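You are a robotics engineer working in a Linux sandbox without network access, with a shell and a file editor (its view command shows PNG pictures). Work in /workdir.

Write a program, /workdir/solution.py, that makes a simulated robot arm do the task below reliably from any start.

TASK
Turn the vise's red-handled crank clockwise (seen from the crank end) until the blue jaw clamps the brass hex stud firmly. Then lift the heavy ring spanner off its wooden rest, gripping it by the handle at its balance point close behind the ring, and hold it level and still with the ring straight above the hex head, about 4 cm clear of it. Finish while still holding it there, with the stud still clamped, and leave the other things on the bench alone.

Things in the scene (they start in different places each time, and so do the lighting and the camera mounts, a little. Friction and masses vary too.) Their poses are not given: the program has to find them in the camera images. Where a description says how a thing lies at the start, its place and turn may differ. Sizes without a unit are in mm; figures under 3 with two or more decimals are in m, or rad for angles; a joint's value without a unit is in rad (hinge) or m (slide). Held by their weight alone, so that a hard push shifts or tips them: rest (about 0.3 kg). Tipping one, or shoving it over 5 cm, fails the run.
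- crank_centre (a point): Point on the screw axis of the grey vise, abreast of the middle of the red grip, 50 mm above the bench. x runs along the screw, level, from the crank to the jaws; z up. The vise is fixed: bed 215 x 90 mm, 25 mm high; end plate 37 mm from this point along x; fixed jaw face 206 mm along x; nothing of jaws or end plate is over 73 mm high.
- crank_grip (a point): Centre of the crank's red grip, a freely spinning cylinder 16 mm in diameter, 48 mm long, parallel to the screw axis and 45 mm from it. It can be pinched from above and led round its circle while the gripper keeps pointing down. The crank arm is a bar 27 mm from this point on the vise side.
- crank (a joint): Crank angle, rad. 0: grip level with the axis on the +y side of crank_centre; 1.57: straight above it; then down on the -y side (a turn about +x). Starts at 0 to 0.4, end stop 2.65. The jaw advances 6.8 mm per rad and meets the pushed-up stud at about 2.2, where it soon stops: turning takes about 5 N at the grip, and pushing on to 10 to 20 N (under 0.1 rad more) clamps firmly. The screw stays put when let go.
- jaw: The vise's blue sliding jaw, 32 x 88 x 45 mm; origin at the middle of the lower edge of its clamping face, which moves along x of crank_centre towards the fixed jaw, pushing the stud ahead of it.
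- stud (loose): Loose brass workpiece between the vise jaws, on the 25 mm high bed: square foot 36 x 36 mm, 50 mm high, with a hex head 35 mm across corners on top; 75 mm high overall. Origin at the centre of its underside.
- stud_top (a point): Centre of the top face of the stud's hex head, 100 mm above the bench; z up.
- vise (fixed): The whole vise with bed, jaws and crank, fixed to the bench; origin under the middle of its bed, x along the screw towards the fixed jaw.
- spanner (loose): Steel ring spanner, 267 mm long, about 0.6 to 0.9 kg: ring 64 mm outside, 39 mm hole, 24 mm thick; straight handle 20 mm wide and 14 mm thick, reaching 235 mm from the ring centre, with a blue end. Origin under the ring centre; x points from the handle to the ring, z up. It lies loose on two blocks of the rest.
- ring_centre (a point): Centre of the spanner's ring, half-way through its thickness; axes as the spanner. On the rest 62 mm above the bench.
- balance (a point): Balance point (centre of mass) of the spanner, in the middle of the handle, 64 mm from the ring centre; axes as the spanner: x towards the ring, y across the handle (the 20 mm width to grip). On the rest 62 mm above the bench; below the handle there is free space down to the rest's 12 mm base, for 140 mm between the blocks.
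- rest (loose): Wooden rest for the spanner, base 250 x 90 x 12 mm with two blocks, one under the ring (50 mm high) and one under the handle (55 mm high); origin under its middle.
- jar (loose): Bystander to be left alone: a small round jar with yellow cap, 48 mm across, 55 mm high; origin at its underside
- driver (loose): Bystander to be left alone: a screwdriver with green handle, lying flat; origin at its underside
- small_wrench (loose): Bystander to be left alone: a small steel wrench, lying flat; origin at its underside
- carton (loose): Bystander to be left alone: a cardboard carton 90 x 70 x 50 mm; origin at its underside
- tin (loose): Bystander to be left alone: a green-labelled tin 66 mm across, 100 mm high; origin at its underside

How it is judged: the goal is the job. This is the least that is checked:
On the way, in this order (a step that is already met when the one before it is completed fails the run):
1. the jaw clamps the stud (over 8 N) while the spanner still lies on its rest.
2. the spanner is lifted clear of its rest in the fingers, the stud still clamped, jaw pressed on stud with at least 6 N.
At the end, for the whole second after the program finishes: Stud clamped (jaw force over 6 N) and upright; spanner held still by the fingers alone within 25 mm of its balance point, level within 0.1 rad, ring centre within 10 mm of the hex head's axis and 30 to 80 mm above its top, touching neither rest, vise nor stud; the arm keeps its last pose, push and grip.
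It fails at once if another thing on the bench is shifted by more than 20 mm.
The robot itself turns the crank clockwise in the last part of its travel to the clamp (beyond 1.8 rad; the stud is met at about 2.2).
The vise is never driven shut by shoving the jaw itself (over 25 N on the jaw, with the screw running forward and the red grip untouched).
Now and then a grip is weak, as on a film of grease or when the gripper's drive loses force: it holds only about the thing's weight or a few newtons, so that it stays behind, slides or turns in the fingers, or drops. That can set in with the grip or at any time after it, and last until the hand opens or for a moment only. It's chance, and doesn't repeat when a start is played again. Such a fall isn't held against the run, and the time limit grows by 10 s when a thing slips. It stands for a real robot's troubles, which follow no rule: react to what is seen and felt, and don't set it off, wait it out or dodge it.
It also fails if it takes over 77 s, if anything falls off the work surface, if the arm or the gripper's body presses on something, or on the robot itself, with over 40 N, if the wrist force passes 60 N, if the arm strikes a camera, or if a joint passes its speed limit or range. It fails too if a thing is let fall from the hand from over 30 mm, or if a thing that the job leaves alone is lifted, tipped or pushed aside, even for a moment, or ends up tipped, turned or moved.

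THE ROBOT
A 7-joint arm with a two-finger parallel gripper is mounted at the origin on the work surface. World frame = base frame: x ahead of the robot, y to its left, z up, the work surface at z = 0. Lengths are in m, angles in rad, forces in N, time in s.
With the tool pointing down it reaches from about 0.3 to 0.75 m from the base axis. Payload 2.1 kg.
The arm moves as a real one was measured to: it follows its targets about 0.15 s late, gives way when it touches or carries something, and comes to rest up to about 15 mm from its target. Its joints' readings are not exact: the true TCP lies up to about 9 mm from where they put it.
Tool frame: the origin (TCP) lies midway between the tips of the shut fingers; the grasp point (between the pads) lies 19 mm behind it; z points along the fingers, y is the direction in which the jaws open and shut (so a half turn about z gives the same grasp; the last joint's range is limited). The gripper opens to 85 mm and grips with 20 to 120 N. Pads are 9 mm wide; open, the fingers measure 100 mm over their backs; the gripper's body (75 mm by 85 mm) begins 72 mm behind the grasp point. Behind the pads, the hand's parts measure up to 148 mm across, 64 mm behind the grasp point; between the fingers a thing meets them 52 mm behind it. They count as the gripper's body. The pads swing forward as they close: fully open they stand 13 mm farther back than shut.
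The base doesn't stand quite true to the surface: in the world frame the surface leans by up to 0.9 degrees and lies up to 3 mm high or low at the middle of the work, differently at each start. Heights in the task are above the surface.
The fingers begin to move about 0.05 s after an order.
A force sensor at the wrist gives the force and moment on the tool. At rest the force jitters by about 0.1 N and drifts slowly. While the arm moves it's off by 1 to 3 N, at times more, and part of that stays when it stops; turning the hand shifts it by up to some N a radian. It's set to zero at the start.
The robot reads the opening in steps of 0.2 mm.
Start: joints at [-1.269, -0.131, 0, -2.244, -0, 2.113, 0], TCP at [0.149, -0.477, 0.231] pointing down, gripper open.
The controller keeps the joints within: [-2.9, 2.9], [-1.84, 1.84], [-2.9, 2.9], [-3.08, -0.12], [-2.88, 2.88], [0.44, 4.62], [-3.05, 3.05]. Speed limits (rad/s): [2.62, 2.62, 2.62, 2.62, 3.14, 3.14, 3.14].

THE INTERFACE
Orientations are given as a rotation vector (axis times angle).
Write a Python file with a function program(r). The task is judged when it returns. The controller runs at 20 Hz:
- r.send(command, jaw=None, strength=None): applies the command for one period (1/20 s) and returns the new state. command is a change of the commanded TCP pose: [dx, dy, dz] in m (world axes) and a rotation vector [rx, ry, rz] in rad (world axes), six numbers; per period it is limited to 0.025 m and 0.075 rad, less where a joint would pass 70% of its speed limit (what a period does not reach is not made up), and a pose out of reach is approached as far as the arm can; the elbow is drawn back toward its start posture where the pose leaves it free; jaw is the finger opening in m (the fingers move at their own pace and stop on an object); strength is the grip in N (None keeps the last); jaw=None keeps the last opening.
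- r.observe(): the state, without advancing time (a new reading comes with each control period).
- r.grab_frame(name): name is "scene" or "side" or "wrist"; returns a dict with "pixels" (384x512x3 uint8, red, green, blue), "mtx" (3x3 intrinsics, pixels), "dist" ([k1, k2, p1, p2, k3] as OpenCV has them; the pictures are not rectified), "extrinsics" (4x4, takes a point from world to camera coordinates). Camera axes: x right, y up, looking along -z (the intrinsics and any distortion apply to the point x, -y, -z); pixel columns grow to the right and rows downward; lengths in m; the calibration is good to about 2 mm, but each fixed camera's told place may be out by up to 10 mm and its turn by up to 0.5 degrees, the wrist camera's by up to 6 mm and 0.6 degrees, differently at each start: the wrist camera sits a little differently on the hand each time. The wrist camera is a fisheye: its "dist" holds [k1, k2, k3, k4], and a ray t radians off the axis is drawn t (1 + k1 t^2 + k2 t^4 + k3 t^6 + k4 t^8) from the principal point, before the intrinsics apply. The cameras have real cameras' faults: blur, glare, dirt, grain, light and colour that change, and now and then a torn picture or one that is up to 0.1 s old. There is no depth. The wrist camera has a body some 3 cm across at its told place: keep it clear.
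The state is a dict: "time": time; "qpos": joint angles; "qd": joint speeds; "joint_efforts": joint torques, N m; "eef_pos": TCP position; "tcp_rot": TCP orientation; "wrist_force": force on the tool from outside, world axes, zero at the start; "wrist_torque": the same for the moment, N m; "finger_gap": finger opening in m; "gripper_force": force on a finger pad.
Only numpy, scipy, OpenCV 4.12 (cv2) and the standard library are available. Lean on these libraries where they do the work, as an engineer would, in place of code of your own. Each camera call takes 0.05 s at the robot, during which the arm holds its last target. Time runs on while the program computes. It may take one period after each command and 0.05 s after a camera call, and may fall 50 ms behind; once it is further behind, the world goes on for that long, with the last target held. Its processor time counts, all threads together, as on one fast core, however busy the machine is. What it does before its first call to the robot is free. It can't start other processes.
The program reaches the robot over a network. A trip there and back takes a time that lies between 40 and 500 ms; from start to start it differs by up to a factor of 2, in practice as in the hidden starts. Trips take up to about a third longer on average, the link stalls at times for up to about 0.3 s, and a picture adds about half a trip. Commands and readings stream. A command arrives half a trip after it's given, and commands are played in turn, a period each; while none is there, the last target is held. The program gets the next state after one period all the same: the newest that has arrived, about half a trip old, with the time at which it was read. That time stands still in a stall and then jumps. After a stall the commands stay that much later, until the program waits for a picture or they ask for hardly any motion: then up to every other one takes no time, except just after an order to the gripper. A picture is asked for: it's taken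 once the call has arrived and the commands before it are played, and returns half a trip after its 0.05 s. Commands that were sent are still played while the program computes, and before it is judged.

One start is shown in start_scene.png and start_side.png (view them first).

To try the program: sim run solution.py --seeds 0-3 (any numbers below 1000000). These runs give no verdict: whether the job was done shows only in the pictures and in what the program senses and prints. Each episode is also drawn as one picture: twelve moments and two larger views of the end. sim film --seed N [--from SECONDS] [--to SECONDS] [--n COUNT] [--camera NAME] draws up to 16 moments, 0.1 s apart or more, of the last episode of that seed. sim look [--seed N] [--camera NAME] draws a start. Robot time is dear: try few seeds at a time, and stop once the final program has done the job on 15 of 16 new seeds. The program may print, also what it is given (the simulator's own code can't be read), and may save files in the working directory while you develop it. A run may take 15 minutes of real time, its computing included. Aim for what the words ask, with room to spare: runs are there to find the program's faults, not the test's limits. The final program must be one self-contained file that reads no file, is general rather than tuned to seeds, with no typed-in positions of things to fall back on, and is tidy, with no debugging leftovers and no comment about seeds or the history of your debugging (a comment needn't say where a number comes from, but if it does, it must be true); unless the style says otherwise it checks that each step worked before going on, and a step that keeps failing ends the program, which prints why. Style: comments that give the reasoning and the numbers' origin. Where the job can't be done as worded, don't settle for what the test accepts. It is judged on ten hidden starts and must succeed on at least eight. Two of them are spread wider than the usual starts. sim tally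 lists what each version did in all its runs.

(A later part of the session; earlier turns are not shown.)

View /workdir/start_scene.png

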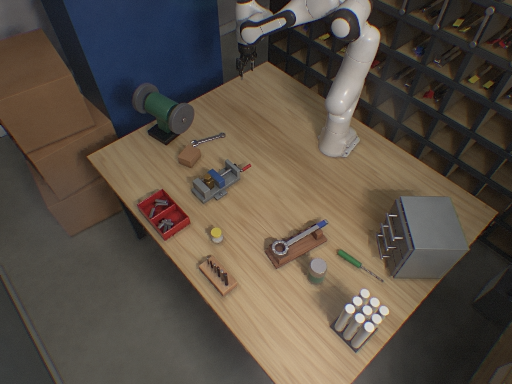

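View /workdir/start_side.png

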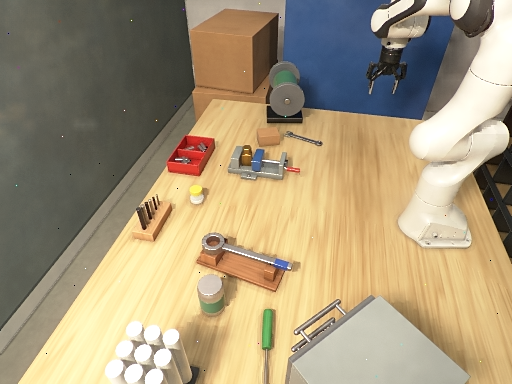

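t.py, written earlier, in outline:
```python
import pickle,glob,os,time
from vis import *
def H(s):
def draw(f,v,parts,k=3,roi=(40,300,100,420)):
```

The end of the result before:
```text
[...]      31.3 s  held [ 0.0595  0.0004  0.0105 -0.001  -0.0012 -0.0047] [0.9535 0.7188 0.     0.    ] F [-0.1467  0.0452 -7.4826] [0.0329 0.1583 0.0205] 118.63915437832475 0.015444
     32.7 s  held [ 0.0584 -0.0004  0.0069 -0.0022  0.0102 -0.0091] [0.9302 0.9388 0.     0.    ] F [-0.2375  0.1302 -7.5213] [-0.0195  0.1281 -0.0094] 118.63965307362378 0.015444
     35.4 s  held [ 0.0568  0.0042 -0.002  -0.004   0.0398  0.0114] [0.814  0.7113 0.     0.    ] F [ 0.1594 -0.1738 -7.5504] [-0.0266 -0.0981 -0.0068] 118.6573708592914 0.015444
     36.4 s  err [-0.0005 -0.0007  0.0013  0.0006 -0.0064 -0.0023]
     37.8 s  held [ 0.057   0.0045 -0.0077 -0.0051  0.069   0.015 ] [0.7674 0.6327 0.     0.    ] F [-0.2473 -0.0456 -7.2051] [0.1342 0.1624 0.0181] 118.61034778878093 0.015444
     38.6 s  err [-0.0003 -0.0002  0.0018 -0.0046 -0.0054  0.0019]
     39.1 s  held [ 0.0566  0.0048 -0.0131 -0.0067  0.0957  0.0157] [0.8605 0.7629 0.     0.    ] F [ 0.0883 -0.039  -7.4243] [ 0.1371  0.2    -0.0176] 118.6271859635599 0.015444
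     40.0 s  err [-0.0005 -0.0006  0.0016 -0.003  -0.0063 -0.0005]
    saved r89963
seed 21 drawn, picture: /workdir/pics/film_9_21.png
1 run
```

```bash
cd /workdir; cat > show.py <<'E'
import pickle,sys,cv2,numpy as np
log,fr=pickle.load(open(f'data/{sys.argv[1]}.pkl','rb'))
sel=eval(sys.argv[2]) if len(sys.argv)>2 else range(len(fr))
ims=[]
for i in sel:
    n,f,s=fr[i];im=f['pixels'][...,::-1];im=np.uint8(np.clip(im*max(1,150/np.median(im[:200])),0,255)).copy()
    cv2.putText(im,f"{i} {s['time']:.1f}",(5,20),0,.6,(0,255,0),2);ims.append(im)
while len(ims)%4: ims.append(ims[0]*0)
cv2.imwrite('m.png',np.vstack([np.hstack(ims[i:i+4]) for i in range(0,len(ims),4)]))
E
cat > lg.py <<'E'
import pickle,sys,numpy as np
np.set_printoptions(precision=1,suppress=True,linewidth=200)
log,fr=pickle.load(open(f'data/{sys.argv[1]}.pkl','rb'))
c=np.array(fr[0][2]['eef_pos'])
for i,(d,k,s) in enumerate(log):
    c=c+d[:3]
    if float(sys.argv[2])<s['time']<float(sys.argv[3]) and i%int(sys.argv[4])==0: print(f"{s['time']:.2f}",s['eef_pos']*1000,(c-s['eef_pos'])*1000,s['wrist_force'],s['wrist_torque']*100,round(s['finger_gap']*1000,1),round(s['gripper_force'],1),k or '')
E
python3 show.py r89963 "range(2,18)" 2>/dev/null || python3 show.py r89963; python3 lg.py r89963 9.5 19.5 3
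```

View /workdir/m.png

View /workdir/pics/film_9_21.png

```text
9.64 [496.1 194.6  29.2] [6.8 2.6 4.4] [0.2 0.3 0.1] [ 4.1 -2.3 -0.3] 50.1 0.0 
9.79 [497.9 195.3  30.4] [6.7 2.6 4.3] [-0.4  0.3 -0.3] [ 1.6 -5.3  0.4] 50.1 0.0 
9.94 [499.6 195.6  31.3] [6.1 2.7 4.2] [ 0.2  0.  -0.5] [ 2.2 -2.9 -0.4] 50.1 0.0 
10.09 [501.3 195.9  32. ] [4.7 2.6 3.8] [0.3 0.4 0.2] [ 4.9  0.2 -0.8] 50.1 0.0 
10.24 [502.2 196.3  32.2] [3.8 2.3 3.5] [-0.1 -0.   0.1] [ 5.1 -2.7  1.3] 50.1 0.0 
10.39 [502.4 196.2  32.2] [3.6 2.3 3.5] [ 0.1  0.2 -0.3] [ 3.   0.9 -1. ] 50.1 0.0 
10.54 [502.5 196.   32.2] [3.5 2.6 3.5] [ 0.2 -0.1 -0.1] [ 3.9 -0.4 -1. ] 50.1 0.0 
10.69 [502.6 195.8  32.2] [3.4 2.7 3.5] [ 0.2  0.  -0.1] [ 3.9  0.5 -1.3] 50.1 0.0 
10.84 [502.7 195.7  32.2] [3.4 2.8 3.6] [ 0.   0.1 -0. ] [ 5.2  0.1 -0.8] 50.1 0.0 
10.99 [502.7 195.6  32.2] [3.3 2.9 3.6] [-0.1  0.2  0. ] [ 4.4  1.  -0.4] 50.1 0.0 
11.30 [502.8 195.5  32.1] [3.3 3.1 3.6] [0.1 0.2 0.1] [ 4.9 -0.3  1.7] 50.1 0.0 
11.45 [502.8 195.5  32.1] [3.3 3.  3.6] [0.  0.2 0.1] [ 5.6 -1.1 -1.4] 50.1 0.0 {'jaw': 0, 'strength': 80}
11.60 [502.8 195.4  32.1] [3.3 3.1 3.6] [0.  0.3 0.2] [ 4.2  0.1 -1.4] 40.2 0.0 
11.75 [502.8 195.4  32.1] [3.2 3.1 3.6] [-1.2 -4.3  2. ] [-156.6   48.4    3.4] 17.8 3.8 
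11.90 [502.2 194.4  31.9] [3.9 4.1 3.9] [-2.9 -2.   0.5] [-42.8  77.6  10.8] 12.6 80.0 
12.05 [502.1 194.4  31.8] [3.2 3.5 7.6] [-2.8 -2.   0.8] [-46.2  77.6  10.2] 12.6 80.0 
12.20 [502.2 194.4  32. ] [ 2.1  2.6 13. ] [-3.  -1.6 -1.3] [-39.9  79.    7.5] 12.6 79.8 
12.35 [502.3 194.4  32.2] [ 0.9  1.8 17.4] [-2.8 -1.2 -5.7] [-26.1  72.4   7.6] 12.6 79.3 
12.50 [502.4 194.4  33.2] [-0.2  1.2 19.8] [-3.  -1.1 -6.6] [-22.1  82.    6.3] 12.6 79.2 
12.65 [502.3 194.1  36.5] [-1.3  0.6 19.9] [-3.4 -1.5 -7.5] [-23.5  80.5  11. ] 12.6 79.1 
12.80 [502.  193.5  40.2] [-2.5  0.1 19.2] [-2.5 -0.4 -7.3] [-21.4  66.8  10.6] 12.6 79.1 
12.95 [501.4 192.7  43.6] [-3.6 -0.5 18.8] [-2.4 -0.3 -7. ] [-14.1  54.8  12.5] 12.6 79.1 
13.10 [500.8 191.8  46.7] [-4.7 -1.3 18.6] [-1.4 -0.4 -7.7] [-9.2 43.6 14.5] 12.6 79.1 
13.25 [500.1 190.6  49.6] [-5.6 -2.1 18.3] [-1.5 -0.2 -7.7] [ 0.2 32.5 15.5] 12.6 79.1 
13.40 [499.2 189.3  52.6] [-6.5 -2.9 17.8] [-0.1  0.8 -7.6] [10.1 21.3 17. ] 12.6 79.1 
13.55 [498.3 187.8  55.3] [-7.3 -3.6 17.2] [-0.1  0.  -7.6] [19.2 13.2 20.9] 12.6 79.2 
13.70 [497.2 186.2  57.9] [-8.1 -4.5 16.7] [ 0.4  0.4 -7.7] [27.   2.4 20.7] 12.6 79.2 
13.85 [496.  184.5  60.3] [-8.9 -5.4 16. ] [ 0.6  1.1 -7.6] [40.4 -7.4 24.6] 12.6 79.2 
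14.00 [494.8 182.6  62.5] [-9.7 -6.2 15.4] [ 1.2  1.5 -7.4] [ 50.3 -15.   24.7] 12.6 79.3 
14.15 [493.4 180.7  64.6] [-10.3  -7.1  14.6] [ 2.   1.8 -6.8] [ 61.5 -23.3  26.2] 12.6 79.4 
14.30 [492.  178.5  66.5] [-10.9  -7.8  13.9] [ 1.1  2.5 -7. ] [ 70.6 -33.1  28.3] 12.6 79.4 
14.45 [490.4 176.3  68.3] [-11.6  -8.4  13. ] [ 2.1  2.7 -7.2] [ 76.  -41.5  29. ] 12.6 79.4 
14.60 [488.7 173.9  69.9] [-12.1  -9.   12. ] [ 2.6  3.3 -6.6] [ 85.3 -52.6  28.6] 12.6 79.4 
14.75 [486.9 171.5  71.2] [-12.5  -9.5  10.9] [ 2.9  2.9 -6.5] [ 92.1 -64.   26.4] 12.6 79.5 
14.90 [485.1 168.9  72.4] [-12.8 -10.1   9.9] [ 2.7  3.9 -5.8] [ 98.  -77.2  28.4] 12.6 79.5 
15.05 [483.2 166.2  73.3] [-13.  -10.5   8.7] [ 3.9  3.4 -5.6] [106.7 -87.1  27.5] 12.6 79.6 
15.20 [481.2 163.4  74. ] [-13.  -10.9   7.5] [ 3.7  4.1 -5.3] [ 110.3 -100.2   29.3] 12.6 79.6 
15.35 [479.1 160.5  74.4] [-12.9 -11.1   6.2] [ 4.4  4.5 -5.1] [ 116.9 -104.8   25.1] 12.6 79.6 
15.50 [477.  157.5  74.6] [-12.6 -11.2   4.9] [ 4.5  4.3 -3.7] [ 124.9 -111.5   27.5] 12.6 79.7 
15.65 [474.8 154.5  74.4] [-12.2 -11.3   3.7] [ 4.9  4.9 -3.2] [ 130.3 -117.9   28.4] 12.6 79.7 
15.80 [472.6 151.4  74. ] [-11.6 -11.2   2.6] [ 5.1  5.1 -2.7] [ 136.4 -124.8   30.1] 12.6 79.8 
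15.95 [470.3 148.4  73.3] [-11.  -10.9   1.4] [ 5.2  5.1 -3.3] [ 139.1 -130.5   25.4] 12.6 79.8 
16.10 [468.4 145.7  72.3] [-10.7 -11.    0. ] [ 5.1  5.2 -1.8] [ 144.8 -122.5   24.6] 12.6 80.0 
16.25 [466.6 143.3  71.2] [-10.5 -11.1  -1.2] [ 4.8  5.5 -1.1] [ 144.6 -114.2   26. ] 12.6 80.1 
16.40 [464.8 140.7  69.8] [-10.2 -10.9  -2.2] [ 4.4  5.1 -0. ] [ 145.  -107.2   26. ] 12.6 80.2 
16.55 [463.  138.3  68.1] [-10.1 -10.8  -3.1] [3.8 4.8 0.7] [ 143.1 -100.2   27.5] 12.6 80.2 
16.70 [461.3 135.9  66.2] [ -9.9 -10.6  -3.8] [4.  4.7 1.5] [142.1 -96.   25.4] 12.6 80.3 
16.85 [460.8 135.2  65.5] [-10.9 -11.7  -5.5] [3.6 6.7 5. ] [186.2 -95.9  24.7] 12.6 80.7 
17.00 [460.9 135.2  65.4] [-12.3 -13.1  -7.3] [4.6 8.1 5.8] [ 214.9 -109.6   25. ] 12.6 80.9 
17.15 [460.9 135.2  65.3] [-13.5 -14.1  -8.7] [4.9 8.7 7.4] [ 237.7 -120.1   29.2] 12.6 81.1 
17.30 [460.9 135.2  65.2] [-14.6 -15.   -9.6] [5.1 9.4 8.3] [ 257.1 -128.7   28.8] 12.6 81.2 
17.45 [460.9 135.2  65.2] [-15.6 -15.6 -10.3] [5.4 9.8 8.7] [ 270.2 -139.7   29.8] 12.6 81.2 
17.60 [460.9 135.2  65.1] [-16.5 -16.1 -11. ] [ 5.7 10.3  9.2] [ 285.1 -149.6   29.6] 12.6 81.3 
17.75 [460.9 135.2  65.1] [-17.3 -16.4 -11.5] [ 6.2 10.9  9.7] [ 292.7 -159.    32.1] 12.6 81.3 
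17.90 [461.  135.2  65.1] [-18.  -16.6 -11.9] [ 6.3 10.9  9.8] [ 299.2 -168.9   32.4] 12.6 81.4 
18.05 [461.  135.2  65. ] [-16.1 -13.4  -8.9] [ 6.9 11.1 10.3] [ 302.3 -175.5   34.8] 12.6 81.4 
18.20 [461.1 135.3  65.1] [-14.2 -10.3  -6.2] [ 7.2 10.4  7.1] [ 288.1 -188.9   32.5] 12.6 81.1 
18.35 [461.1 135.4  65.3] [-12.   -7.6  -4.4] [7.4 8.2 4.9] [ 229.5 -191.4   26.1] 12.6 80.8 
18.50 [461.3 135.6  65.4] [-10.1  -5.6  -3.2] [6.4 5.9 3.6] [ 171.5 -157.5   25.5] 12.6 80.6 
18.65 [461.4 135.7  65.5] [-9.  -4.6 -2.7] [5.3 4.5 2.3] [ 129.1 -129.1   22.3] 12.6 80.4 {'jaw': 0.045, 'strength': None}
18.80 [459.9 135.1  64.7] [-7.4 -3.9 -1.9] [ 0.5 -0.1 -0.2] [ 3.9  7.5 -0.3] 22.2 0.0 
18.95 [456.  132.4  62.6] [-3.6 -1.2  0.2] [-0.1 -0.2 -0.1] [1.4 6.8 1.2] 44.2 0.0 
19.10 [456.  132.2  62.5] [-3.6 -1.   0.3] [ 0.1 -0.2  0. ] [3.5 6.7 0.2] 44.9 0.0 
19.25 [456.  132.2  62.5] [-3.6 -1.   4.9] [ 0.2 -0.1  0.1] [3.4 5.3 1.7] 44.9 0.0 
19.40 [456.  132.2  62.5] [-3.6 -1.1 26.1] [ 0.1 -0.2  0.1] [ 4.8  4.1 -2.4] 44.9 0.0
```

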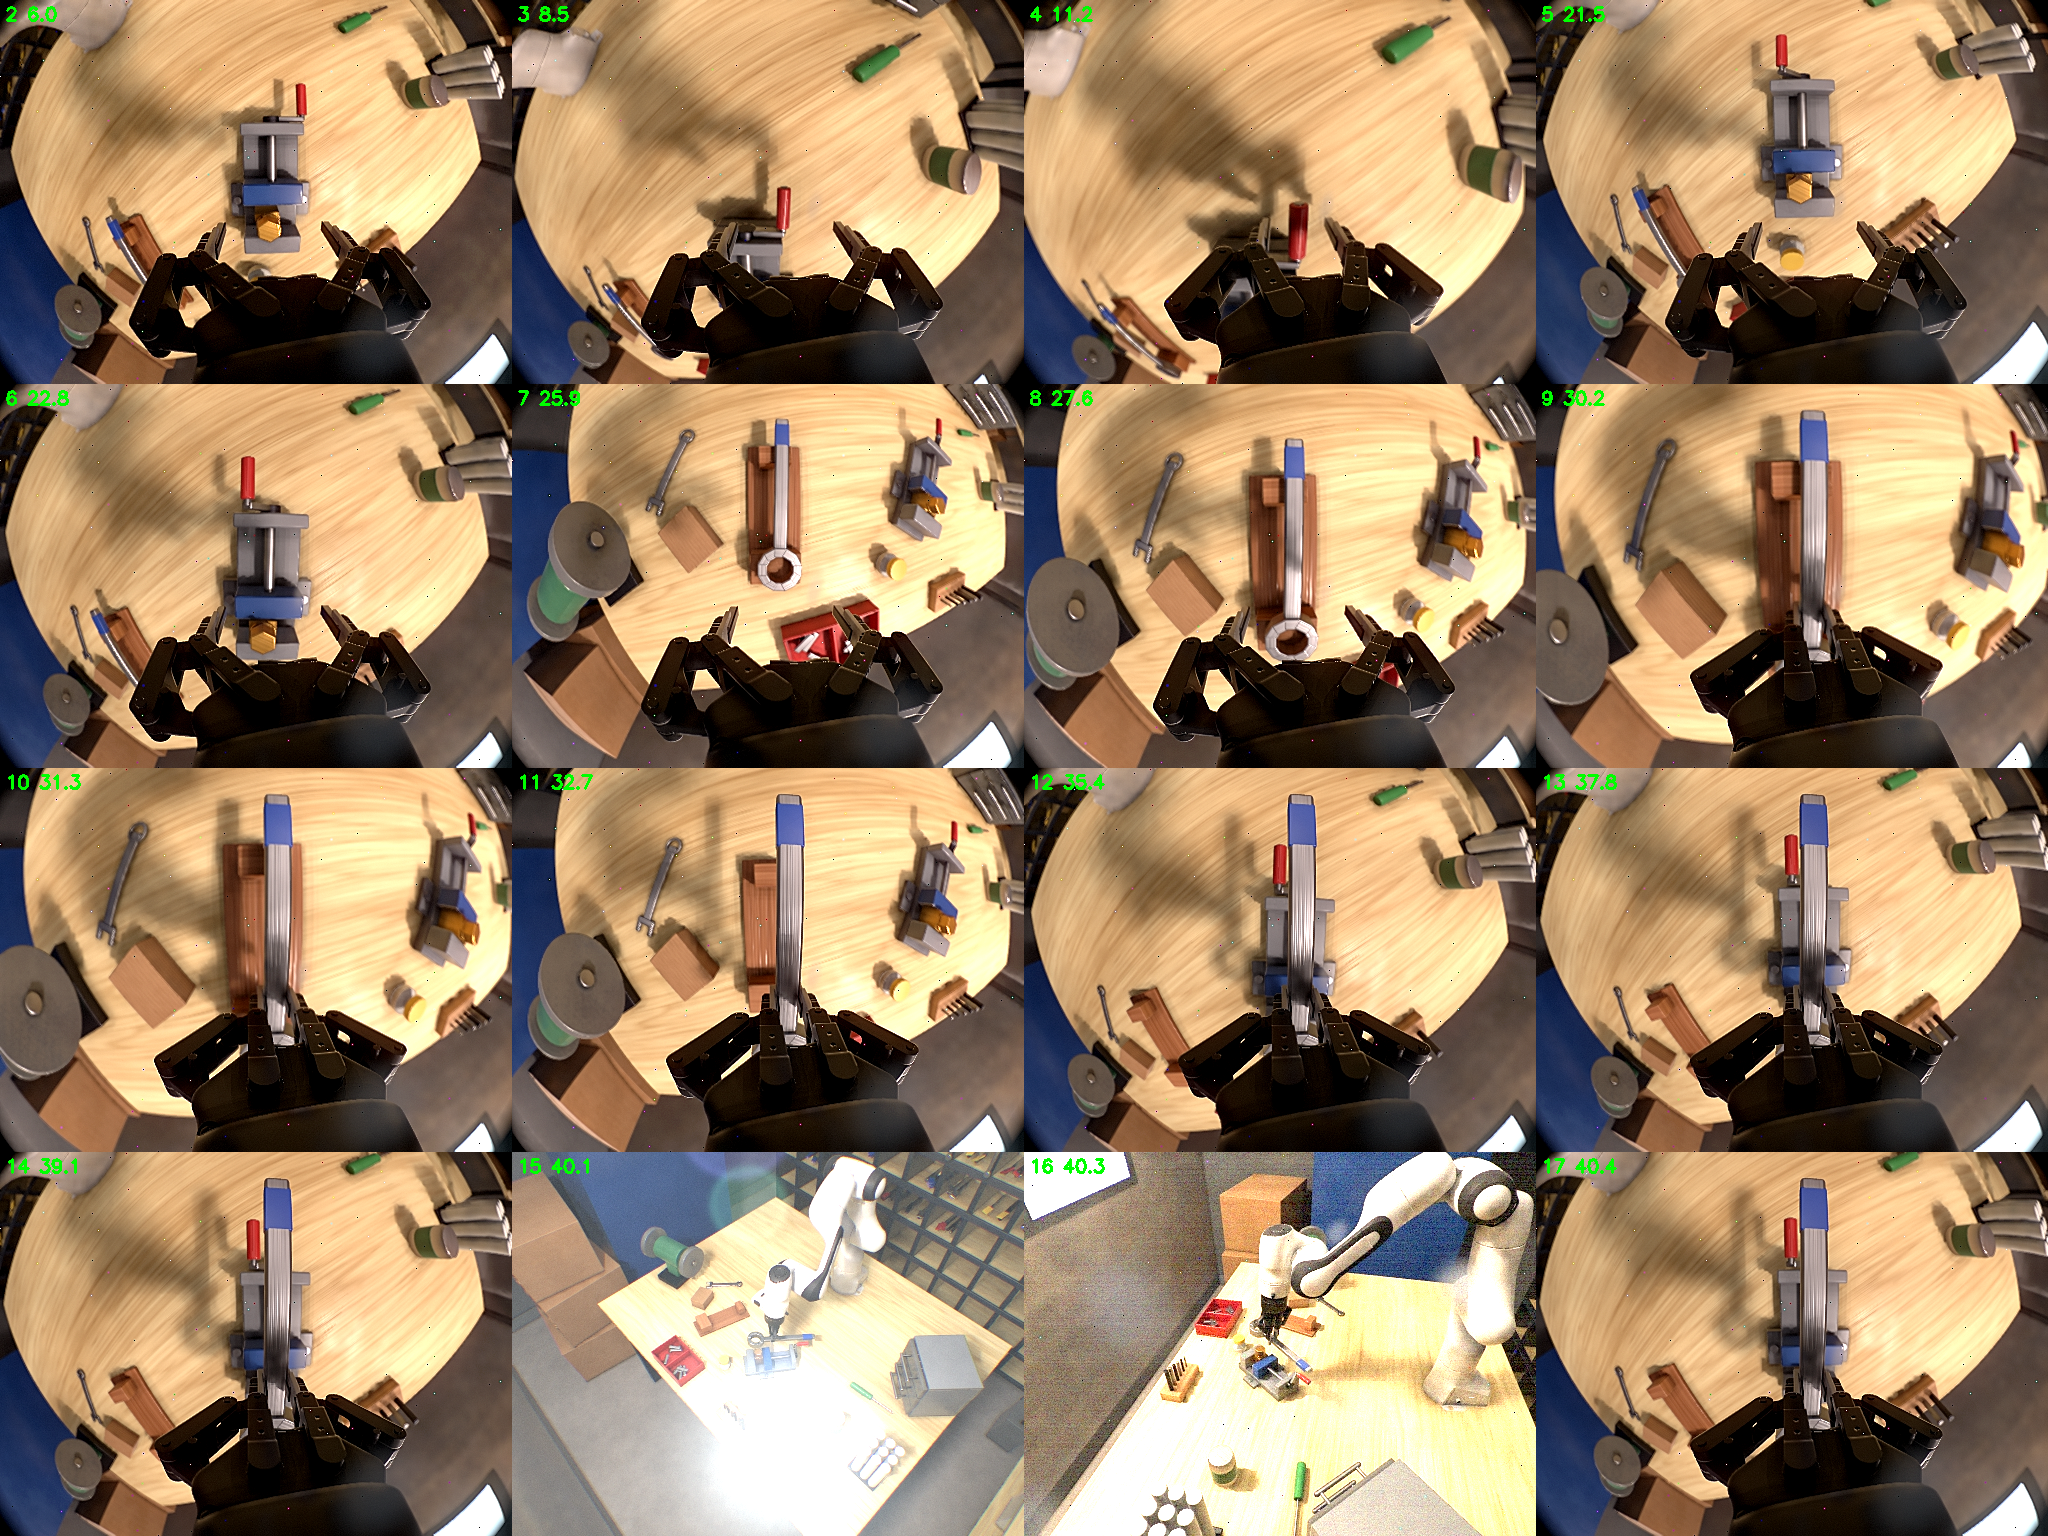

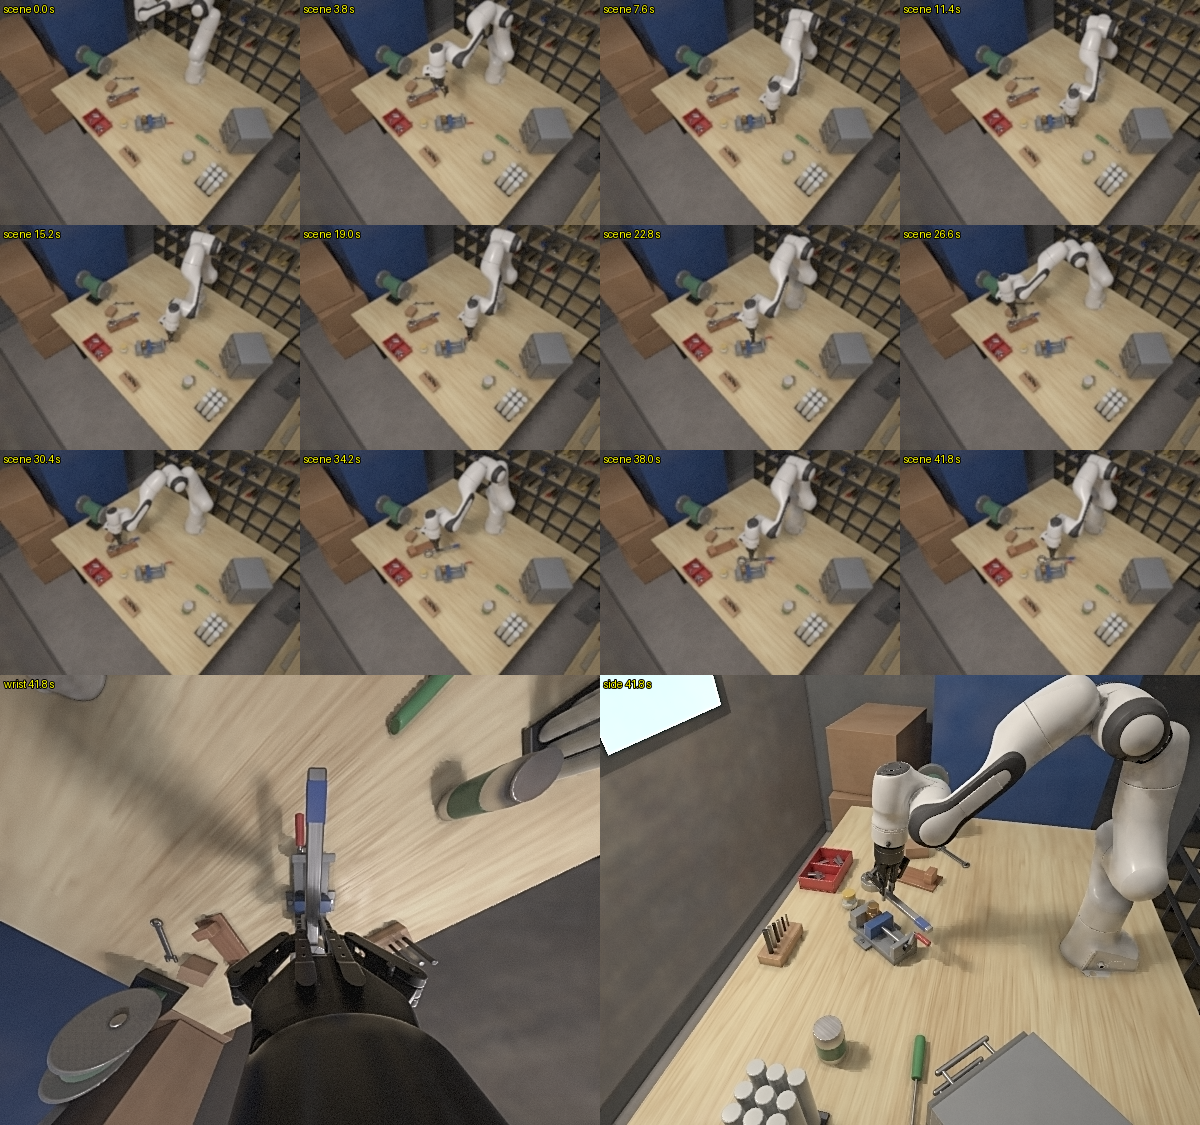

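```bash
cd /workdir; cat > t4.py <<'E'
from t import *
exec(open('ctl.py').read())
log,fr=pickle.load(open('data/r89963.pkl','rb'))
m,_=mount_error(fr[0][1],H(fr[0][2]),.0854)
V=[View(f,H(s),s['finger_gap'],m) for n,f,s in fr[:15]]
tilt=np.array([0.0025,0.0009,0.0442])
def vm(p):
    T = pose(p[:3], p[3:6])
    face = .170-.0068*max(2.2-p[6],0)
    grip = prism(8 * MM, (p[7], p[8]), 16)[:, [2, 0, 1]] + grip_offset(p[6])
    jaw = box((face - p[10], face), (-44 * MM, 44 * MM), [p[9]])
    return [("red", apply(T, grip)), ("blue", apply(T, jaw))]
for idx,a in(([1,2,3,4],.1),([5,6,7],2.24)):
    r=fit(vm,[V[i] for i in idx],[0.4777,0.1581,0.0492,0,0,-0.6382,a,-.024,.024,.021,.032],[.02,.02,.01,.003,.003,.1,.2,.01,.01,.002,.002],tilt,[.01]*3);print(r)
sp=np.array([ 0.6635,-0.2756,0.0689,-0.001,-0.011,-0.314 ])
held=np.linalg.inv(V[9].hand@pose(rpy=tilt))@pose(sp[:3],sp[3:]);print(parameters(DOWN@held))
for v in V[9:15]:
    base=v.hand@held
    r=fit(lambda p:[('blue',apply(base,box(SLEEVE_X,(-.0102,.0102),(-.0072,.0072))+p))],[v],[0,0,0],[.01]*3,np.zeros(3),[1e-6]*3)
    print(r.p,r.support,v.project(apply(base,r.p+[-.2075,0,.007])),v.project(apply(base,[-.2075,0,.007])))
cv2.imwrite('m.png',np.hstack([draw(fr[i][1],V[i],spanner_model(parameters(V[i].hand@held)),4,(10,290,220,320)) for i in(9,12)]+[draw(fr[i][1],V[i],[],4,(10,290,220,320)) for i in(5,6,8)]))
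E
python3 t4.py
```

View /workdir/m.png

```text
Fit(p=array([ 0.4795,  0.1561,  0.0495, -0.0003, -0.0001, -0.6327,  0.0499, -0.0249,  0.0188,  0.021 ,  0.0337]), support=array([0.8333, 0.9674]), tilt=array([0.0029, 0.0022, 0.0401]))
Fit(p=array([ 0.4775,  0.1571,  0.0509, -0.0002, -0.0006, -0.6265,  2.2223, -0.0248,  0.0193,  0.0216,  0.0323]), support=array([0.7653, 0.9463]), tilt=array([ 0.0103, -0.0011,  0.0382]))
[ 0.0627 -0.0003  0.0175 -0.0003 -0.0091 -0.0051]
[-0.0037  0.0007 -0.0047] [0.9302] [278.0051  52.2221] [277.9169  53.7702]
[-0.0025  0.0005 -0.0035] [0.9302] [277.9417  52.5245] [277.8919  53.435 ]
[-0.0023  0.0003 -0.0023] [0.9535] [277.8842  52.4656] [277.9032  53.7594]
[-0.0017  0.0003 -0.0008] [0.8409] [277.7533  52.7007] [277.5443  54.1403]
[-0.0019  0.0001 -0.0016] [0.8636] [277.6869  52.5844] [277.8545  53.8215]
[-0.0019  0.0002 -0.0015] [0.8636] [277.6916  52.6724] [277.7406  53.9033]
```

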